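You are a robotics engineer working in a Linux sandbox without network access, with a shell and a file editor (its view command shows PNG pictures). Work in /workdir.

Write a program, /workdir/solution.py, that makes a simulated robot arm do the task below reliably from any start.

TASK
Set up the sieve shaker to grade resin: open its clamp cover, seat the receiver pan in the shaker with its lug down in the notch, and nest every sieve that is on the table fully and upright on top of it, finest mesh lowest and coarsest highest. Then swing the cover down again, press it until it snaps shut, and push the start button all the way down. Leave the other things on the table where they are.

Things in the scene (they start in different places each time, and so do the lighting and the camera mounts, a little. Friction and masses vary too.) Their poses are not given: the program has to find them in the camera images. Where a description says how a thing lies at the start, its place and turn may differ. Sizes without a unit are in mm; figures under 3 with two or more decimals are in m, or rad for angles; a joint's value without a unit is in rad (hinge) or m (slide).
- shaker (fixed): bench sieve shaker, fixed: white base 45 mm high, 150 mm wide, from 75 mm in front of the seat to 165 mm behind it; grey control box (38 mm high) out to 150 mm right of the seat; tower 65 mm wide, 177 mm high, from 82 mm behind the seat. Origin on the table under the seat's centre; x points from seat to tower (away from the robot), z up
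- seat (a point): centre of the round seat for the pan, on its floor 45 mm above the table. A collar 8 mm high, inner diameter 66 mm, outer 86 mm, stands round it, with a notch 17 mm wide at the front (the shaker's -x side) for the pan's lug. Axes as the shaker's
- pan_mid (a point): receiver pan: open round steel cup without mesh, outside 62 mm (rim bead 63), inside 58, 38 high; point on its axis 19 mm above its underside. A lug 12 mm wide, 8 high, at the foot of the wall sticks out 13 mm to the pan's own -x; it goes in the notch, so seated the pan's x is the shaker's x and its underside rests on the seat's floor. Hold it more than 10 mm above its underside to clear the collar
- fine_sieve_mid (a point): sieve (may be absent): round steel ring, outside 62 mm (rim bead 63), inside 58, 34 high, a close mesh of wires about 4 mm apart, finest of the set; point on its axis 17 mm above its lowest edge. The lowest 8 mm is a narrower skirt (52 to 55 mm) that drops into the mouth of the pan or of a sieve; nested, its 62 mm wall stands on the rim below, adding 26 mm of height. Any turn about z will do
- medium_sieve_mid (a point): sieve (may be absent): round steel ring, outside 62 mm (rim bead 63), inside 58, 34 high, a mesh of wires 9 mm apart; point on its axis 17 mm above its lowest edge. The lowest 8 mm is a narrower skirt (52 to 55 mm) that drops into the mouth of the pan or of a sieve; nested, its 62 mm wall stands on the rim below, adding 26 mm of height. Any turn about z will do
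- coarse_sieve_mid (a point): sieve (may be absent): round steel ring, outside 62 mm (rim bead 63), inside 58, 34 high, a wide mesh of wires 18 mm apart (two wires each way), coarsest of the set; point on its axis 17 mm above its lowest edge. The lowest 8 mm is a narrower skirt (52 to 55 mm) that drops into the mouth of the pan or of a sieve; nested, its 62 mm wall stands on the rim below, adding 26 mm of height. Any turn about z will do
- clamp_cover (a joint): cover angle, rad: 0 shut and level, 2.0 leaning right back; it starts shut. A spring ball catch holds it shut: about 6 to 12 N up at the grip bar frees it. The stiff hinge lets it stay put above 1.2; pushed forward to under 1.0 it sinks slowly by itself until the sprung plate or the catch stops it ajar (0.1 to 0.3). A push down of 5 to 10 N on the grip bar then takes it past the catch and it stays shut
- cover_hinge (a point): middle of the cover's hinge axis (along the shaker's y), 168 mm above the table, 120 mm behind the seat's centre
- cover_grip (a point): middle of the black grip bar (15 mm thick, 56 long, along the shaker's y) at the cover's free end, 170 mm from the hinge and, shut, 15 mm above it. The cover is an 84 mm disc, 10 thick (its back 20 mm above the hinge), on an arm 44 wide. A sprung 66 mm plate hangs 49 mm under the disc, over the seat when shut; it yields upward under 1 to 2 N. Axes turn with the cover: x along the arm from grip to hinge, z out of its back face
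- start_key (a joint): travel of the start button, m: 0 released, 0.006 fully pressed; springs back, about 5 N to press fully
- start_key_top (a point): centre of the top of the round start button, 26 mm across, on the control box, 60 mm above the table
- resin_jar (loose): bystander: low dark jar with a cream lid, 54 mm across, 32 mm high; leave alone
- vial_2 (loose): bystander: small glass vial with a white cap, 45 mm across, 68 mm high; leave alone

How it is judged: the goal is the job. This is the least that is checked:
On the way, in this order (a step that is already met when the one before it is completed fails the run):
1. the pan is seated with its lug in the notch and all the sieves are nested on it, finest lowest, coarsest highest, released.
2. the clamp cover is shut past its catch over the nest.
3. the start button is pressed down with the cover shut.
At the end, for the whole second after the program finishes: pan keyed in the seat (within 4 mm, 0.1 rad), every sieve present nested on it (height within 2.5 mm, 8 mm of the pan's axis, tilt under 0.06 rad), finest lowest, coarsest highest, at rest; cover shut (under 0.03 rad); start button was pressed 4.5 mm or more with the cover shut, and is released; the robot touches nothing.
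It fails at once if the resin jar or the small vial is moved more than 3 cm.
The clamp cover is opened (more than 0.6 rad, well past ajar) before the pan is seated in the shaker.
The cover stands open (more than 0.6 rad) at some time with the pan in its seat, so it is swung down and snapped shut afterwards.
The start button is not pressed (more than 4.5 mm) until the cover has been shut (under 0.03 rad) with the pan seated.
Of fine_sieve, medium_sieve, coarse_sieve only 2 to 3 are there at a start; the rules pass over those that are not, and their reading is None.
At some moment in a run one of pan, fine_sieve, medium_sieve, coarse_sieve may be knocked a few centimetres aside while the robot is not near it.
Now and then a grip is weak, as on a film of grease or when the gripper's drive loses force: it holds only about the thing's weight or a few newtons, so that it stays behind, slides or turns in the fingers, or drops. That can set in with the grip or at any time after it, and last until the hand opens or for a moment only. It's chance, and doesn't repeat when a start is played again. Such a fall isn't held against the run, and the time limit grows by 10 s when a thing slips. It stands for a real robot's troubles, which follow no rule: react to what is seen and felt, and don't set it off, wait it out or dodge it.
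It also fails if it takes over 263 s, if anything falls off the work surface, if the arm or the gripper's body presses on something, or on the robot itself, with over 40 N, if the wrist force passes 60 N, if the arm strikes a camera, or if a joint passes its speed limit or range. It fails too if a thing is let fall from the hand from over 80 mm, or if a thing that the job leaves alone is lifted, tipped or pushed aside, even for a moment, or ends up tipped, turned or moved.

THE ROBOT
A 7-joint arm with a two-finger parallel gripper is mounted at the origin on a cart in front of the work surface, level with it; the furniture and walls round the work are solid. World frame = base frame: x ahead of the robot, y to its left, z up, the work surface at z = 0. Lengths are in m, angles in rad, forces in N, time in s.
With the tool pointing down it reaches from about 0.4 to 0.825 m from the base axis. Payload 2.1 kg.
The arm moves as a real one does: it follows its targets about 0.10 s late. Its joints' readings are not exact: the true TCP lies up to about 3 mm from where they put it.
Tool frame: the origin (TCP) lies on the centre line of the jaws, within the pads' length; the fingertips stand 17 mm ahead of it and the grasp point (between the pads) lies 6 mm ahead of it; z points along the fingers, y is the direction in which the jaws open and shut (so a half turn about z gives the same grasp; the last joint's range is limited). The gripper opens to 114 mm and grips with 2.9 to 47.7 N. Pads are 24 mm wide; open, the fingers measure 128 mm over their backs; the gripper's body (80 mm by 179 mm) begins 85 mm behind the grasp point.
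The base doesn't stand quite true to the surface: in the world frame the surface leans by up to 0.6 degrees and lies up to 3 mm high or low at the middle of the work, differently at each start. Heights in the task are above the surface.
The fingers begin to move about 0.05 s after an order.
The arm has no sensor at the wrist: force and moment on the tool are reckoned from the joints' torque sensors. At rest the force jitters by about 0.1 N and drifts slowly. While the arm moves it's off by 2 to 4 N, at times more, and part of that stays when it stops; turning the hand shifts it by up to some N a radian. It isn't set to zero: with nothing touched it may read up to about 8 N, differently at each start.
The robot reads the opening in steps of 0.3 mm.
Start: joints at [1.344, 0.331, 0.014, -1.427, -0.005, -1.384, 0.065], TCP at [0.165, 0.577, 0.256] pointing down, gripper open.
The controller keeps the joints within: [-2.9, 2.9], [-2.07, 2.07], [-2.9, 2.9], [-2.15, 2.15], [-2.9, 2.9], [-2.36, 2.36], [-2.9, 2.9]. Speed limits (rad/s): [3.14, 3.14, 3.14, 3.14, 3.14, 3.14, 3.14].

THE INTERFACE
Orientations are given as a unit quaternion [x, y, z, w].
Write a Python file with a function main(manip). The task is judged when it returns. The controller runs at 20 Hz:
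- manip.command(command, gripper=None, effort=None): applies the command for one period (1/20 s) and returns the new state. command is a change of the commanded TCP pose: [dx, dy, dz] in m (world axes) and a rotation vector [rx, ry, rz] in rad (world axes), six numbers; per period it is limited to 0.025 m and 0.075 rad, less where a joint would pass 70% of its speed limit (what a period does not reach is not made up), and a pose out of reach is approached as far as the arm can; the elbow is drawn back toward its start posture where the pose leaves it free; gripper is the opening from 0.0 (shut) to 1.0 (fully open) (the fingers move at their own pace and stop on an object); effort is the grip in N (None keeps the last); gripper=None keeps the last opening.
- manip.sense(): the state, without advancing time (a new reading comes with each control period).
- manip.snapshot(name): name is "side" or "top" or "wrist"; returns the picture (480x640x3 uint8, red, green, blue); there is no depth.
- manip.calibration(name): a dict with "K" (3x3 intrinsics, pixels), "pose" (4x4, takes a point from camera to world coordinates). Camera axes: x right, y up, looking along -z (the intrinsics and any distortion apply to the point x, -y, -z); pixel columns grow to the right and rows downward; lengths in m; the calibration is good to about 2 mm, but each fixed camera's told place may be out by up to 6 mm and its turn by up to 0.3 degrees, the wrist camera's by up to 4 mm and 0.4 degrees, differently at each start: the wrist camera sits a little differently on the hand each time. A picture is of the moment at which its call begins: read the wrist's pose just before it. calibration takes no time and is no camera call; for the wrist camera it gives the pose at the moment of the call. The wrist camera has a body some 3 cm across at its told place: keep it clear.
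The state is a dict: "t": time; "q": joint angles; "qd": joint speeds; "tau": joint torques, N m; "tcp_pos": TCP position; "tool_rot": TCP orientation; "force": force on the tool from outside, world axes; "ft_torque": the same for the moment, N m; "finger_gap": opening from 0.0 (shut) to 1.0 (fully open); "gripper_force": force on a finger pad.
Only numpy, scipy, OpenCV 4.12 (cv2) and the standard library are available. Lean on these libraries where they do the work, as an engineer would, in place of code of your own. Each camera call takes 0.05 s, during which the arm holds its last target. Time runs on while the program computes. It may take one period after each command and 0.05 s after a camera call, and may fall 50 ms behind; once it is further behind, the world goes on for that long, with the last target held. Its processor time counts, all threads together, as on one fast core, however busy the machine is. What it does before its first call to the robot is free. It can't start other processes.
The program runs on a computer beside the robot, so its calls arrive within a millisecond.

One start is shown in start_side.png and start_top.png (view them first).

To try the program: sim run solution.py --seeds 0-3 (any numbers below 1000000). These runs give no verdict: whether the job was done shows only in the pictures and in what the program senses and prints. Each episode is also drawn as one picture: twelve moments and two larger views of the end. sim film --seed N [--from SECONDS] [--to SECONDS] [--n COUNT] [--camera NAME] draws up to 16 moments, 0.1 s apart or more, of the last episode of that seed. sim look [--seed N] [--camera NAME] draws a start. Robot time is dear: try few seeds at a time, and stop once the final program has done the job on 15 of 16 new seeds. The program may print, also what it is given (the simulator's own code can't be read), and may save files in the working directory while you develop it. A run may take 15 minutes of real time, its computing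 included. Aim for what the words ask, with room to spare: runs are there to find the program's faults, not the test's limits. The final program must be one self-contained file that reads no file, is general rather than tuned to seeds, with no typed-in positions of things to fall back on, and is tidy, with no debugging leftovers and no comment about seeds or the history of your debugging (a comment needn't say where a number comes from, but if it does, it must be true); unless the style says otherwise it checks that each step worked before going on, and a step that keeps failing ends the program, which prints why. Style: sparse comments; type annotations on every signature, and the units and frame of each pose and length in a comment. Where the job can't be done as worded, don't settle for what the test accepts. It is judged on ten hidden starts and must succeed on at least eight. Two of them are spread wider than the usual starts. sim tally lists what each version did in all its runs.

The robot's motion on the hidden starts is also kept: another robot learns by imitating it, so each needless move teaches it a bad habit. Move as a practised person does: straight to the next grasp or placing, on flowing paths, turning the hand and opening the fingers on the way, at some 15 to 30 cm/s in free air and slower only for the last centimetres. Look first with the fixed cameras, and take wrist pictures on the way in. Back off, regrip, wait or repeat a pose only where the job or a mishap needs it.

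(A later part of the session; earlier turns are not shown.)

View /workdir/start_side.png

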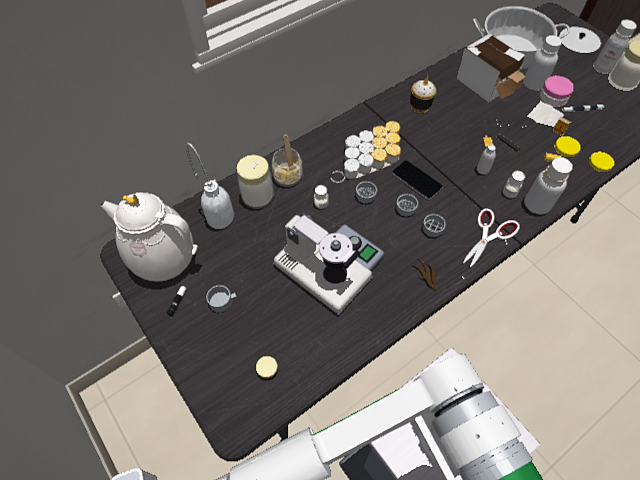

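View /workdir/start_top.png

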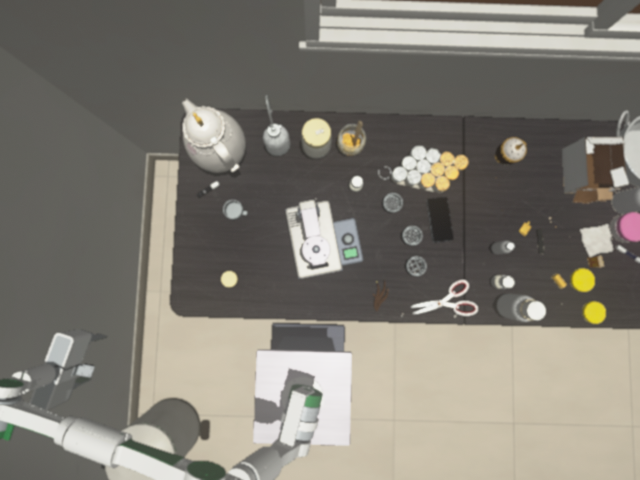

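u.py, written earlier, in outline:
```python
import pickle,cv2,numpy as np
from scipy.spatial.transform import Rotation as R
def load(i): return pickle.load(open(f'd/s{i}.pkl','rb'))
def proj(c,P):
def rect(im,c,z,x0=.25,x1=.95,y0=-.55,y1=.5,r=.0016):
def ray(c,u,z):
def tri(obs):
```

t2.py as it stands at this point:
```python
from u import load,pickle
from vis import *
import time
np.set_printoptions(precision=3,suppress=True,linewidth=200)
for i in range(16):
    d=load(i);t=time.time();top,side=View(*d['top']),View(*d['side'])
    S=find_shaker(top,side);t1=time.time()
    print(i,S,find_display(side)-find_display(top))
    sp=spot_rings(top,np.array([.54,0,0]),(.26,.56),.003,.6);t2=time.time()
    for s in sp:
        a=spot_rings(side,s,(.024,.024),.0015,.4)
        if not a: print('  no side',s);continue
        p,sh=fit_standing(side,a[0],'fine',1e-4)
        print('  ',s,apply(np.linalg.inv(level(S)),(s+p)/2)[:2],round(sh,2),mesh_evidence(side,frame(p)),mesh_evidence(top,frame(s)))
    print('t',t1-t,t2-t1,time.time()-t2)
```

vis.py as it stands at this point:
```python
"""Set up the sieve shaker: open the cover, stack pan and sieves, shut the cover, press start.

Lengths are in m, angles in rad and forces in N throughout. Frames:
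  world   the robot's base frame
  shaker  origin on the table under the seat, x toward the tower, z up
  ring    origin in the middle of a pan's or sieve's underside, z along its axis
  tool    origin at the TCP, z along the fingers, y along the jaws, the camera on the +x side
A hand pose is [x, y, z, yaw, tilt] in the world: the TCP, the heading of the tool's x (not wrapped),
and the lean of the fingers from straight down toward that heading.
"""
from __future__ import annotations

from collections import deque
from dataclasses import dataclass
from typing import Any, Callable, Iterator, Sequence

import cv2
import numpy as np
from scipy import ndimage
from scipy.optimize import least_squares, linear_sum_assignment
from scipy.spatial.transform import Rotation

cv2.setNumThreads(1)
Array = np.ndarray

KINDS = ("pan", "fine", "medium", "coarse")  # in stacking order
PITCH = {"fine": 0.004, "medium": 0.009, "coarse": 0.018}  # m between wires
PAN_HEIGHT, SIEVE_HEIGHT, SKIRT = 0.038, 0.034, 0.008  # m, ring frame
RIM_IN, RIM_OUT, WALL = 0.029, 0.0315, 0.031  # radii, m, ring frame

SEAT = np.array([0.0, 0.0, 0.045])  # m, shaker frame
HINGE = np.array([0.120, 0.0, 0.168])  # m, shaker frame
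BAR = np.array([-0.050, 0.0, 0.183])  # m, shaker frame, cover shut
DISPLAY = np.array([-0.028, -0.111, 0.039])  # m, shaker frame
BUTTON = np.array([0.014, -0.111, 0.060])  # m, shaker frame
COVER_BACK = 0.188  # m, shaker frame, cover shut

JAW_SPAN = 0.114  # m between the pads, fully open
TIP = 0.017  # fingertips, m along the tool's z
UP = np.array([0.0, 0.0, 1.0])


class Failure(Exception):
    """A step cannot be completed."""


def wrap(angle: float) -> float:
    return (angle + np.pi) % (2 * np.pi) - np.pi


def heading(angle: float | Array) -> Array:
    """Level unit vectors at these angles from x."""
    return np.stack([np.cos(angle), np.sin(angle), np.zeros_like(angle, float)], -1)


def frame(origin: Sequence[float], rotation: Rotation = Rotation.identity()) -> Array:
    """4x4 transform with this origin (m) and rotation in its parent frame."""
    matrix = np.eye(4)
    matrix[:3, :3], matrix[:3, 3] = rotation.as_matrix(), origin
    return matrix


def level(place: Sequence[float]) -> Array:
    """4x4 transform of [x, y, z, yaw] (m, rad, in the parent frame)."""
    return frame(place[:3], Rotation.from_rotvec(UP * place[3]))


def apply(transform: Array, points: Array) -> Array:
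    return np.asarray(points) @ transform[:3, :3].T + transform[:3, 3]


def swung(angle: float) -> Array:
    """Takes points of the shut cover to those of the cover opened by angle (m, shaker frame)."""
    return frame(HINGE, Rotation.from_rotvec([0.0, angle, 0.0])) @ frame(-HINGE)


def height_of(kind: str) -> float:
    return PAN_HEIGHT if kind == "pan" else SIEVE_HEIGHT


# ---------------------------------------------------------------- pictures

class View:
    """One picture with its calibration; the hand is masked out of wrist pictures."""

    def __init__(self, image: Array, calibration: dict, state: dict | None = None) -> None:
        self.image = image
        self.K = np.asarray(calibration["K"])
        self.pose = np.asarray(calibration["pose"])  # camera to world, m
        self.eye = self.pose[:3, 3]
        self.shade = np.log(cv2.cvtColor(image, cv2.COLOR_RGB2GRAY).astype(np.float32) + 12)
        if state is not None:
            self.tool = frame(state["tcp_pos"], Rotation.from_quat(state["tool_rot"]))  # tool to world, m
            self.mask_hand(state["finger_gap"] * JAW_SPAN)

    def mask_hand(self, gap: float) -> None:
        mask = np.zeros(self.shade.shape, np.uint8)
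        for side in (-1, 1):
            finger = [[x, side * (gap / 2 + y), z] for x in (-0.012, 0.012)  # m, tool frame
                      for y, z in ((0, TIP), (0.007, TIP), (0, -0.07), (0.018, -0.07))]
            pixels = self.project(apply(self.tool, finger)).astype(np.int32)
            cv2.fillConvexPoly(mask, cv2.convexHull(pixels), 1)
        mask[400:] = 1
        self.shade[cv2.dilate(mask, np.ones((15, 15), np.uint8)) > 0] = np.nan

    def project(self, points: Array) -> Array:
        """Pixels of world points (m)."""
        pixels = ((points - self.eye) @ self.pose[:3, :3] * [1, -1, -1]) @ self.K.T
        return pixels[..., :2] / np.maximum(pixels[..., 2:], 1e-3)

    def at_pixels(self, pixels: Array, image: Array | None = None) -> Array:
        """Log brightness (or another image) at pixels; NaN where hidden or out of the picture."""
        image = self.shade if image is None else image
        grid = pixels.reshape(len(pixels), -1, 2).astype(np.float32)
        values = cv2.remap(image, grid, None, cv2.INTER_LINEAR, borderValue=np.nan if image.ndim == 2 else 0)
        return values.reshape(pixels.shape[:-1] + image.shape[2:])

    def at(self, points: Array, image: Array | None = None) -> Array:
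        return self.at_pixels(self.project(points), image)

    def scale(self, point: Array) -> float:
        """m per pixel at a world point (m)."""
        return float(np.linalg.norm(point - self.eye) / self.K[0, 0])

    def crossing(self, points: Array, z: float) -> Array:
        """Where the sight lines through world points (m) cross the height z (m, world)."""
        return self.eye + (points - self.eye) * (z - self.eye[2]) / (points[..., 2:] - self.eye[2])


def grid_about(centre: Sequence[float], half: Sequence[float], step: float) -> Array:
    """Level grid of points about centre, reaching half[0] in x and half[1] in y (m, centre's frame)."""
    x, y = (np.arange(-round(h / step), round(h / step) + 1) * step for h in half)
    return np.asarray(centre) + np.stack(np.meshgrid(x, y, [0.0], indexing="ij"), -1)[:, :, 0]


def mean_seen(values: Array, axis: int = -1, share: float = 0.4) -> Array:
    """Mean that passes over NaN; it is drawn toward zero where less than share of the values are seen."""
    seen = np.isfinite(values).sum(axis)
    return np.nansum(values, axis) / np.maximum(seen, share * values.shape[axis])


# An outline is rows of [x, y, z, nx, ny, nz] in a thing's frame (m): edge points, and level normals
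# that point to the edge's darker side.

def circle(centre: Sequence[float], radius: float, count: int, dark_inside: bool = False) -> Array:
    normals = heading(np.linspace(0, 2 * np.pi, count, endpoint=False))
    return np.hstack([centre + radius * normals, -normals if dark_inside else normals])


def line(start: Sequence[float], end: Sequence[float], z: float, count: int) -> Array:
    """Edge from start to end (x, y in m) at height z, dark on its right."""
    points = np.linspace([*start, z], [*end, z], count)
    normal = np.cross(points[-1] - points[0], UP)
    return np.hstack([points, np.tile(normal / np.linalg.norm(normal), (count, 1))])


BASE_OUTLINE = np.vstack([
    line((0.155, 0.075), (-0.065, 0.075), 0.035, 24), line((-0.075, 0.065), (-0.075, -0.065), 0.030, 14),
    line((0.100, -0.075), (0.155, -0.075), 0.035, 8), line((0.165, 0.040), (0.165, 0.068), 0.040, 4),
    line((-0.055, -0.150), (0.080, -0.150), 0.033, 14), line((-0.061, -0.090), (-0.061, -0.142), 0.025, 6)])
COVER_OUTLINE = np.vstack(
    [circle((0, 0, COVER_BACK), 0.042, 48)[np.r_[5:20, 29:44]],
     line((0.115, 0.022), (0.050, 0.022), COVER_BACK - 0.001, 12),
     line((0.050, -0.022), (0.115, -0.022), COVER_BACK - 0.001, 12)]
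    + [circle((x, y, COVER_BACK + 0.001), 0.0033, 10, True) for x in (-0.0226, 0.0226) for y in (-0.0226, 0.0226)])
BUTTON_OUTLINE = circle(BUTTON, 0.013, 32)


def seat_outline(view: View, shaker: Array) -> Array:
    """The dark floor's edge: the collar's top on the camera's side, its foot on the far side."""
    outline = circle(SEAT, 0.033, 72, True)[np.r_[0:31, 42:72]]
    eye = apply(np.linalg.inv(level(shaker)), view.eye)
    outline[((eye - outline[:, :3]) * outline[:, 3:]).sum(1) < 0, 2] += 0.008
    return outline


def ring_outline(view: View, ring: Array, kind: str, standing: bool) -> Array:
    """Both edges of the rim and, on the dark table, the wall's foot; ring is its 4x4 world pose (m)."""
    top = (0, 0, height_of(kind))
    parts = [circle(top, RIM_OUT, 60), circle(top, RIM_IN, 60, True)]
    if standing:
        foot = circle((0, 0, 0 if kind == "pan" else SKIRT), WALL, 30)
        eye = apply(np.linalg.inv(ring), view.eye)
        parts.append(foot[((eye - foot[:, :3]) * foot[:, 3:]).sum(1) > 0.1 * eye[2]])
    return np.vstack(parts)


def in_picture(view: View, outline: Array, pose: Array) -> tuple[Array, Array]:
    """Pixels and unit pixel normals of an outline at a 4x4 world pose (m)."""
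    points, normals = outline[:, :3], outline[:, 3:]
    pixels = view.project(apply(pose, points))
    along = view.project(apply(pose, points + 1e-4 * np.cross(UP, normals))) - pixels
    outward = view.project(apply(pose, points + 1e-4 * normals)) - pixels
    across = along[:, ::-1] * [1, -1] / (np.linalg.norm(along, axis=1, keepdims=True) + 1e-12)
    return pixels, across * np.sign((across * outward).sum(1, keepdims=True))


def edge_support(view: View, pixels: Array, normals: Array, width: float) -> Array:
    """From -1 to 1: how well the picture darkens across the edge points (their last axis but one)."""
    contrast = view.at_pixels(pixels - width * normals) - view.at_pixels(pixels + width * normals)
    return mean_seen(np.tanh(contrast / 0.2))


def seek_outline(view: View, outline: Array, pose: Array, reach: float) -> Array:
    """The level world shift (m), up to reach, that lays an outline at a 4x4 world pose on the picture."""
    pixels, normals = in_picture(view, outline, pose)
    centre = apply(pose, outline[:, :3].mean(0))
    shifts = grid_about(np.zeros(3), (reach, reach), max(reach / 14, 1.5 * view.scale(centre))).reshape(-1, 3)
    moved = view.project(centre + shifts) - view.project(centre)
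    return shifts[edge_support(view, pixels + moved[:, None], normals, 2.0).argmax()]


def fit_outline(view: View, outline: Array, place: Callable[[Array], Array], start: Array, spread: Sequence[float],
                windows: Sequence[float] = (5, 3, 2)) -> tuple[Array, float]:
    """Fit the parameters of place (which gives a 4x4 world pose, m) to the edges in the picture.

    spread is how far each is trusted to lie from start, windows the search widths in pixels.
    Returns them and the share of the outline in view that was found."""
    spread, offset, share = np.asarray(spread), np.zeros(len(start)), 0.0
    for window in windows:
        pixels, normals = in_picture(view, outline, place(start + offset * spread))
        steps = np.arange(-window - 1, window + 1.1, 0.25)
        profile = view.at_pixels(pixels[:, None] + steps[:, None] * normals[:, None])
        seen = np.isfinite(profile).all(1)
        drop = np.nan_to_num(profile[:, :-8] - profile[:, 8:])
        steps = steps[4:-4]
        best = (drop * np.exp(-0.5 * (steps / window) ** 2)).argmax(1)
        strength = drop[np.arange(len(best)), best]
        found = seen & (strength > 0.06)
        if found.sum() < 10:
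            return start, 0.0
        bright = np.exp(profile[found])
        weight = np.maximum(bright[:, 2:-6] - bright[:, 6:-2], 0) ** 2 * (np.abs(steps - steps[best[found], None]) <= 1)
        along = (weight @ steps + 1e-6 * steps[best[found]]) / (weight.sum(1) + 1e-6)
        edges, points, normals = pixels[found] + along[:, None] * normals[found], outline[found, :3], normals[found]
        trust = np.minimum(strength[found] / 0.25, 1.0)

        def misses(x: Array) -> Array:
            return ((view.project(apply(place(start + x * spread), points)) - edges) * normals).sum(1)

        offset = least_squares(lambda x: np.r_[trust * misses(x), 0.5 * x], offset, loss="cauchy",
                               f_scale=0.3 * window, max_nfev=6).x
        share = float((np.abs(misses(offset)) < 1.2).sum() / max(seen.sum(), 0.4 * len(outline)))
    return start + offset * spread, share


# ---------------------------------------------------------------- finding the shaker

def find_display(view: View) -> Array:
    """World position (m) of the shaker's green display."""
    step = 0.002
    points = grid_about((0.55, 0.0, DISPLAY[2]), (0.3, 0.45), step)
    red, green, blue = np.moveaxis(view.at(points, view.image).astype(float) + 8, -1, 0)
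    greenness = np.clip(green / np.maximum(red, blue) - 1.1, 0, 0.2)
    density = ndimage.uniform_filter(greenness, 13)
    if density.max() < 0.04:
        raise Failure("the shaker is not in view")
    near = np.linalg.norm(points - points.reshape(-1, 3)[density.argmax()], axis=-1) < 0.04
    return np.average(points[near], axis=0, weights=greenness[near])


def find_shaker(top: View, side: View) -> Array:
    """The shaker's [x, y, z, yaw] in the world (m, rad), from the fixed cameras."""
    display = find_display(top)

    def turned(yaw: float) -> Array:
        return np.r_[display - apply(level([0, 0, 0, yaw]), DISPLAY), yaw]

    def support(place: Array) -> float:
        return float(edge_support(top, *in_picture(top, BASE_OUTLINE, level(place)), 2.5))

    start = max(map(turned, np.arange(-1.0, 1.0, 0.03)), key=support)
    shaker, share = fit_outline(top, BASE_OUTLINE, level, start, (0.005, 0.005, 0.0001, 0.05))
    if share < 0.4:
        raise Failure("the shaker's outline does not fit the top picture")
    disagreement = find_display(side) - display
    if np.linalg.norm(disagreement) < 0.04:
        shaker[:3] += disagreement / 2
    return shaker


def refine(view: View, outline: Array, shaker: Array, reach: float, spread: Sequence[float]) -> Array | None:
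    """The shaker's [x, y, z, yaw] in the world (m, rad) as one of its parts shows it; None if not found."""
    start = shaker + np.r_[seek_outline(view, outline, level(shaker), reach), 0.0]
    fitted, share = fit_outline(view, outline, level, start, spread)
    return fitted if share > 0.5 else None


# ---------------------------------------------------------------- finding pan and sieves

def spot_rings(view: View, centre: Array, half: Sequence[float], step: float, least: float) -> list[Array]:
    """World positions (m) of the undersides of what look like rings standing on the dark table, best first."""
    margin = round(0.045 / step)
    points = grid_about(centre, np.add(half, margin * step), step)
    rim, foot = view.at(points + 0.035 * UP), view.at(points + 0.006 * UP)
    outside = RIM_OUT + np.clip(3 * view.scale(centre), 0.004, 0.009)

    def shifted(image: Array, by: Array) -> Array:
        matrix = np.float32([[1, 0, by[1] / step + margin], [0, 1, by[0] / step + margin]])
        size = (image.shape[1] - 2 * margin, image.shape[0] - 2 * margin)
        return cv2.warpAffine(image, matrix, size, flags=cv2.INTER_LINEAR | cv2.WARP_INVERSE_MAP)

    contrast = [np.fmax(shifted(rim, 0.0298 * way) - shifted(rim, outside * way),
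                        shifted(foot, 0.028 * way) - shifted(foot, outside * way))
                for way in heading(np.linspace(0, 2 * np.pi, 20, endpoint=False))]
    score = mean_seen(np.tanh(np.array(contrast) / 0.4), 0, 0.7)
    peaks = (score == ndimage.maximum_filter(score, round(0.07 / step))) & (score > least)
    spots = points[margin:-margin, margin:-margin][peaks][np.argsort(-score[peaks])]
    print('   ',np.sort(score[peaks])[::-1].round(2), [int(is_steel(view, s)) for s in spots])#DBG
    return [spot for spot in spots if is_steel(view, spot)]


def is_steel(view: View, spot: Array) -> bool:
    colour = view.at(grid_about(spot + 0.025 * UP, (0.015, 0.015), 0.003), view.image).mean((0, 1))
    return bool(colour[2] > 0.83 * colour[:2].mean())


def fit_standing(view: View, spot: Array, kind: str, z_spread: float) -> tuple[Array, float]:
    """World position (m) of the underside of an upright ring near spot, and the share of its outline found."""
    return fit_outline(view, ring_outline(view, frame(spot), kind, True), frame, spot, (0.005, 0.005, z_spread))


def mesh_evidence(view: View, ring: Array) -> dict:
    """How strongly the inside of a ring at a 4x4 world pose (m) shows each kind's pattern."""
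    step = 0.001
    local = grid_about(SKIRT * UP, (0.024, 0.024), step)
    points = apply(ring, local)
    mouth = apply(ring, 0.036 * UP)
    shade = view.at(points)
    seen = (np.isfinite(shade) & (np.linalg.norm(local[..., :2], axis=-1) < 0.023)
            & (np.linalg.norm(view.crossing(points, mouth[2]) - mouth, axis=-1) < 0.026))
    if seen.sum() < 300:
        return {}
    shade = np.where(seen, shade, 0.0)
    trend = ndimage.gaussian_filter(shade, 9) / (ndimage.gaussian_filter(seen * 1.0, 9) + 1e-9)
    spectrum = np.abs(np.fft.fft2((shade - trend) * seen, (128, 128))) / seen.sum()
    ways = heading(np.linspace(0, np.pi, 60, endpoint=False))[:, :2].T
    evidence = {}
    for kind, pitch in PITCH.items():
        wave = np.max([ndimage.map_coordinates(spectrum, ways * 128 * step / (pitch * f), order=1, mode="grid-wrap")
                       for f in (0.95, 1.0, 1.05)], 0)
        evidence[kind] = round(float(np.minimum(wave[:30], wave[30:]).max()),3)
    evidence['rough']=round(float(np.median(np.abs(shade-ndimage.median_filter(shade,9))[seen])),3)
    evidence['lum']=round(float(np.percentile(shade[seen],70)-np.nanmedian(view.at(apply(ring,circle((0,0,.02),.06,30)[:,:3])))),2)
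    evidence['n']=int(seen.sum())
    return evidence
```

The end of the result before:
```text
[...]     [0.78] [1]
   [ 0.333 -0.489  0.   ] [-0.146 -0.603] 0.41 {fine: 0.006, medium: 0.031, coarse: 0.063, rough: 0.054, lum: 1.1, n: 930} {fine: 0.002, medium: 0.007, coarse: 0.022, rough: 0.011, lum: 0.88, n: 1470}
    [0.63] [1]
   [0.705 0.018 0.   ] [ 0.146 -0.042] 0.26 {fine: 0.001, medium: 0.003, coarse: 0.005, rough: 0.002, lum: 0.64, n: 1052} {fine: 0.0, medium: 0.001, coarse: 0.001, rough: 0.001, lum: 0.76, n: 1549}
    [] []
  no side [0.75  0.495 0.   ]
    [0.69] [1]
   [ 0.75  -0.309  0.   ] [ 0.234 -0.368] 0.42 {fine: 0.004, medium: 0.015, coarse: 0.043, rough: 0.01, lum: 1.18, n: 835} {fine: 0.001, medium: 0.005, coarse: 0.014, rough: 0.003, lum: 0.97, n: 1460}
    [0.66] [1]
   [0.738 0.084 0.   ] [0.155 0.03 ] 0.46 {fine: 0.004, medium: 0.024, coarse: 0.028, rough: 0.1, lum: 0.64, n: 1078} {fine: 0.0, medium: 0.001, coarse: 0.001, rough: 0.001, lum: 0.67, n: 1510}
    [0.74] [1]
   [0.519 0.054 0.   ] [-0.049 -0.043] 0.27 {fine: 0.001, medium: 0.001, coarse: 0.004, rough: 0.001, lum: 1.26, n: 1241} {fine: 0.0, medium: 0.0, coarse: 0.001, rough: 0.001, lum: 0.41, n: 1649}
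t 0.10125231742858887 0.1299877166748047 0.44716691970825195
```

```bash
cd /workdir; python3 - <<'E'
s=open('vis.py').read()
s=s.replace("    print('   ',np.sort(score[peaks])[::-1].round(2), [int(is_steel(view, s)) for s in spots])#DBG\n","")
i=s.index("        evidence[kind] = round(")
s=s[:i]+'''        evidence[kind] = float(np.minimum(wave[:30], wave[30:]).max())
    grain = np.median(np.abs(shade - ndimage.median_filter(shade, 7))[seen])
    evidence["pan"] = 0.1 - 2.5 * float(grain)
    evidence["medium"] -= 0.3 * evidence["coarse"]
    evidence["fine"] = max(evidence["fine"], 0.035)  # from afar it shows no pattern
    return evidence


LUG_OUTLINE = np.vstack([line((-0.036, 0.006), (-0.043, 0.006), 0.008, 8), line((-0.043, -0.006), (-0.036, -0.006), 0.008, 8),
                         line((-0.044, 0.004), (-0.044, -0.004), 0.008, 5)])
LUG_YAWS = np.linspace(-np.pi, np.pi, 180, endpoint=False)


def lug_evidence(view: View, pan: Array) -> Array:
    """For each pan yaw in LUG_YAWS, how much a lug stands out; NaN where it would be hidden. pan: world, m."""
    out, across = -heading(LUG_YAWS)[:, None, None], heading(LUG_YAWS + np.pi / 2)[:, None, None]
    radii = np.array([0.037, 0.039, 0.041, 0.043])[:, None, None]
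    sides = np.array([-0.013, -0.010, -0.0035, 0.0, 0.0035, 0.010, 0.013])[:, None]
    points = pan + 0.008 * UP + radii * out + sides * across
    shade = view.at(points)
    mouth = pan + PAN_HEIGHT * UP
    shade[np.linalg.norm(view.crossing(points, mouth[2]) - mouth, axis=-1) < RIM_OUT + 0.002] = np.nan
    contrast = shade[..., 2:5].mean(-1) - np.maximum(shade[..., :2].mean(-1), shade[..., 5:].mean(-1))
    return np.where(np.isfinite(contrast).sum(1) >= 2, mean_seen(contrast), np.nan)


def likely_pan_yaw(evidence: Sequence[Array]) -> float:
    return float(LUG_YAWS[np.nansum(np.array(evidence) - 0.1, 0).argmax()])


def measure_pan_yaw(view: View, pan: Array) -> float | None:
    """World yaw of the pan at this world position (m), or None if the lug is not plainly seen."""
    evidence = np.nan_to_num(lug_evidence(view, pan))
    if evidence.max() < 0.3:
        return None
    start = LUG_YAWS[[evidence.argmax()]]
    return float(fit_outline(view, LUG_OUTLINE, lambda yaw: level([*pan, yaw[0]]), start, [0.1], (3, 2))[0][0])


@dataclass
class Ring:
    """The pan or a sieve while it stands on the table."""
    position: Array  # middle of its underside, m, world
    evidence: dict
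    view: View  # the latest picture that shows what stands round it
    kind: str = "fine"
    yaw: float = 0.0  # world, rad; the pan only


def name_rings(rings: Sequence[Ring], kinds: Sequence[str]) -> None:
    """Give each ring a different one of kinds, the pan among them if it is listed."""
    scores = [[ring.evidence.get(kind, 0.0) + (kind == "pan") for kind in kinds] for ring in rings]
    for row, column in zip(*linear_sum_assignment(scores, maximize=True)):
        rings[row].kind = kinds[column]


def find_rings(top: View, side: View) -> list[Ring]:
    """The pan and the sieves, from the fixed cameras."""
    found = []
    for spot in spot_rings(top, np.array([0.55, 0.0, 0.0]), (0.27, 0.57), 0.003, 0.75):
        for again in spot_rings(side, spot, (0.026, 0.026), 0.002, 0.75)[:1]:
            again, share = fit_standing(side, again, "fine", 0.0001)
            if share > 0.64:
                found.append((share, spot, again))
    found = sorted(found, key=lambda entry: -entry[0])[:len(KINDS)]
    if len(found) < 3:
        raise Failure(f"only {len(found)} of the pan and sieves were found")
    rings = [Ring((spot + again) / 2, mesh_evidence(side, frame(again)), top) for _, spot, again in found]
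    name_rings(rings, KINDS)
    for ring, (_, spot, again) in zip(rings, found):
        if ring.kind == "pan":
            ring.yaw = likely_pan_yaw([lug_evidence(top, spot), lug_evidence(side, again)])
    return rings


'''
open('vis.py','w').write(s)
E
cat > t2.py <<'E'
from u import load,pickle,rect
from vis import *
import time
np.set_printoptions(precision=3,suppress=True,linewidth=200)
o=[]
for i in range(16):
    d=load(i);t=time.time();top,side=View(*d['top']),View(*d['side'])
    rs=find_rings(top,side)
    print(i,[(r.kind,np.array(list(r.evidence.values()))) for r in rs])
    r=[r for r in rs if r.kind=='pan'][0];x,y=r.position[:2]
    ims=[]
    for n in('top','side'):
        im=cv2.resize(rect(*d[n],.008,x-.07,x+.07,y-.07,y+.07,.001),(140,140))
        cv2.line(im,(70,70),(int(70+60*np.sin(r.yaw)),int(70+60*np.cos(r.yaw))),(255,0,0));ims.append(im)
    o.append(np.hstack(ims))
cv2.imwrite('a.png',np.vstack([np.hstack(o[k:k+4]) for k in range(0,16,4)])[...,::-1])
log,P=pickle.load(open('d/ex.pkl','rb'))
for k in (0,1,2,4,5,6,7,8,9):
    v=View(*P[k]);
    for c in ([.555,.291,0],[.465,-.282,0],[.552,-.177,0],[.66,-.225,0]):
        for s in spot_rings(v,np.array(c),(.05,.05),.002,.7)[:1]:
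            kind='pan' if c[1]>0 else 'fine'
            p,sh=fit_standing(v,s,kind,.006);print(k,p*1e3,round(sh,2),np.array(list(mesh_evidence(v,frame(p)).values())),measure_pan_yaw(v,p) if kind=='pan' else '')
for k in range(5):
    v=View(*P[k]);S=np.array([.489,.119,0,-.245])
    print(k,refine(v,COVER_OUTLINE,S,.025,(.005,.005,.006,.03)),refine(v,BUTTON_OUTLINE,S,.015,(.005,.005,.003,.001)),refine(v,seat_outline(v,S),S,.015,(.005,.005,.006,.001)))
T=np.array([l[0] for l in log])[:300];M=np.array([l[2]['tcp_pos'] for l in log])[:300]
A=np.stack([T[5-j:len(T)-j] for j in range(5)],-1);A=np.concatenate([A,np.tile(np.eye(3),(len(A),1,1))],-1).reshape(-1,8)
w=np.linalg.lstsq(A,M[5:].ravel(),rcond=None)[0];print(w,(A@w-M[5:].ravel()).std())
X=np.array([[1,np.cos(p[2]['q'][3]),np.sin(p[2]['q'][3]),p[2]['tcp_pos'][2]] for p in P[:12]]);y=[(p[2]['tcp_pos']**2).sum() for p in P[:12]];w=np.linalg.lstsq(X,y,rcond=None)[0];print(w,X@w-y)
E
python3 t2.py | sed "s/'//g;s/array//g"
```

View /workdir/a.png

```text
0 [(coarse, ([ 0.035,  0.061,  0.151, -0.231])), (fine, ([ 0.035,  0.008,  0.011, -0.031])), (medium, ([ 0.035,  0.058,  0.026, -0.128])), (pan, ([0.035, 0.003, 0.028, 0.076]))]
1 [(medium, ([ 0.035,  0.054,  0.015, -0.122])), (coarse, ([ 0.035,  0.007,  0.128, -0.126])), (fine, ([0.035, 0.006, 0.016, 0.005])), (pan, ([0.035, 0.004, 0.007, 0.092]))]
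2 [(fine, ([ 0.035,  0.013,  0.013, -0.022])), (medium, ([ 0.035,  0.047,  0.018, -0.082])), (coarse, ([ 0.035,  0.029,  0.108, -0.097])), (pan, ([0.035, 0.001, 0.019, 0.092]))]
3 [(fine, ([ 0.035,  0.01 ,  0.028, -0.051])), (coarse, ([ 0.035,  0.053,  0.142, -0.169])), (pan, ([0.035, 0.001, 0.002, 0.092]))]
4 [(fine, ([ 0.035,  0.015,  0.013, -0.03 ])), (coarse, ([ 0.035,  0.041,  0.135, -0.15 ])), (medium, ([ 0.035,  0.136,  0.02 , -0.312])), (pan, ([0.035, 0.005, 0.016, 0.088]))]
5 [(coarse, ([ 0.035,  0.004,  0.115, -0.092])), (fine, ([ 0.035,  0.023,  0.018, -0.073])), (pan, ([0.035, 0.001, 0.002, 0.093]))]
6 [(medium, ([ 0.035,  0.052,  0.02 , -0.104])), (fine, ([ 0.035,  0.004,  0.011, -0.066])), (coarse, ([ 0.035,  0.017,  0.152, -0.201])), (pan, ([0.035, 0.006, 0.016, 0.088]))]
7 [(fine, ([ 0.035,  0.007,  0.018, -0.003])), (coarse, ([ 0.035,  0.066,  0.156, -0.185])), (medium, ([ 0.035,  0.042,  0.016, -0.095])), (pan, ([0.035, 0.002, 0.005, 0.092]))]
8 [(medium, ([ 0.035,  0.059,  0.021, -0.111])), (fine, ([ 0.035,  0.007,  0.01 , -0.039])), (pan, ([0.035, 0.001, 0.002, 0.095]))]
9 [(fine, ([ 0.035,  0.01 ,  0.012, -0.   ])), (coarse, ([ 0.035, -0.016,  0.136, -0.133])), (pan, ([0.035, 0.006, 0.021, 0.094]))]
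10 [(coarse, ([ 0.035,  0.048,  0.115, -0.132])), (fine, ([ 0.035,  0.008,  0.012, -0.043])), (pan, ([0.035, 0.005, 0.013, 0.084]))]
11 [(medium, ([ 0.035,  0.1  ,  0.028, -0.215])), (coarse, ([ 0.035, -0.004,  0.144, -0.166])), (fine, ([ 0.035,  0.012,  0.022, -0.058])), (pan, ([0.035, 0.004, 0.01 , 0.092]))]
12 [(medium, ([ 0.035,  0.051,  0.025, -0.101])), (coarse, ([ 0.035,  0.016,  0.104, -0.119])), (pan, ([0.035, 0.001, 0.013, 0.089]))]
13 [(medium, ([ 0.035,  0.066,  0.022, -0.183])), (fine, ([ 0.035,  0.01 ,  0.016, -0.052])), (pan, ([0.035, 0.001, 0.011, 0.093]))]
14 [(fine, ([ 0.035,  0.019,  0.017, -0.022])), (medium, ([ 0.035,  0.131,  0.017, -0.337])), (pan, ([0.035, 0.004, 0.016, 0.091]))]
15 [(medium, ([ 0.035,  0.073,  0.015, -0.138])), (fine, ([ 0.035,  0.016,  0.012, -0.109])), (coarse, ([ 0.035,  0.011,  0.175, -0.203])), (pan, ([0.035, 0.006, 0.011, 0.089]))]
0 [542.637 281.601   6.008] 0.91 [0.035 0.001 0.002 0.091] 0.7875974368354683
0 [ 550.23  -178.442   -0.16 ] 0.91 [ 0.035  0.073  0.075 -0.16 ] 
1 [540.166 281.66    7.951] 0.85 [0.035 0.008 0.011 0.085] 0.8065587381254042
1 [ 463.572 -282.505   -0.778] 0.95 [ 0.062  0.004  0.01  -0.29 ] 
1 [ 547.324 -177.474    0.303] 0.9 [ 0.035  0.076  0.107 -0.193] 
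1 [ 655.991 -221.491   -0.008] 0.92 [ 0.035  0.144  0.017 -0.577] 
2 [540.151 281.278   7.946] 0.85 [0.035 0.007 0.016 0.083] 0.8048054955146909
2 [ 463.413 -283.195   -0.631] 0.95 [ 0.068  0.005  0.004 -0.294] 
2 [ 547.093 -177.885    0.889] 0.95 [ 0.035  0.072  0.098 -0.235] 
2 [ 655.84  -222.209   -0.006] 0.95 [ 0.039  0.142  0.02  -0.575] 
4 [ 462.69  -282.618   -0.448] 0.96 [ 0.091  0.01   0.008 -0.471] 
4 [ 546.488 -176.842    2.279] 0.91 [ 0.035  0.063  0.103 -0.085] 
4 [ 655.153 -221.15     1.13 ] 0.98 [ 0.046  0.15   0.016 -0.691] 
5 [ 461.502 -280.31     3.826] 0.87 [ 0.166  0.008  0.012 -0.833] 
5 [ 544.703 -175.58     4.262] 0.96 [ 0.035  0.087  0.116 -0.299] 
6 [ 460.554 -280.814    3.05 ] 0.9 [ 0.1    0.004  0.005 -0.496] 
6 [ 544.282 -176.674    5.139] 0.95 [ 0.035  0.072  0.089 -0.283] 
6 [ 652.433 -220.143    4.246] 0.92 [ 0.04   0.164  0.023 -0.738] 
7 [ 461.311 -281.325    2.169] 0.87 [ 0.102  0.003  0.011 -0.467] 
7 [ 545.086 -176.644    4.122] 0.94 [ 0.035  0.056  0.098 -0.068] 
7 [ 653.155 -220.492    3.875] 0.88 [ 0.049  0.129  0.017 -0.527] 
8 [ 462.907 -280.883    1.923] 0.95 [ 0.157  0.006  0.012 -0.902] 
8 [ 546.381 -175.904    3.371] 0.95 [ 0.035  0.08   0.095 -0.066] 
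9 [ 462.434 -279.944    1.598] 0.84 [ 0.048  0.006  0.01  -0.243] 
9 [ 545.89  -175.338    2.623] 0.93 [ 0.035  0.077  0.111 -0.032] 
9 [ 654.493 -219.425    1.436] 0.94 [ 0.048  0.161  0.012 -0.577] 
0 [ 0.494  0.108 -0.002 -0.229] None [ 0.493  0.112  0.002 -0.245]
1 [ 0.489  0.114  0.    -0.23 ] [ 0.5    0.11   0.001 -0.245] None
2 [ 0.489  0.113  0.002 -0.23 ] [ 0.503  0.11   0.009 -0.245] None
3 [ 0.488  0.113  0.002 -0.233] [ 0.504  0.111  0.011 -0.245] None
4 [ 0.489  0.114  0.004 -0.235] [ 0.494  0.114 -0.017 -0.245] [ 0.49   0.112  0.008 -0.245]
[-0.434  1.766 -2.031  2.719 -1.02   0.003 -0.002  0.   ] 0.0010063541856686125
[ 0.455  0.434  0.047 -0.232] [ 0.003  0.007  0.004  0.001  0.001  0.005 -0.001 -0.006 -0.003 -0.011 -0.006  0.004]
```

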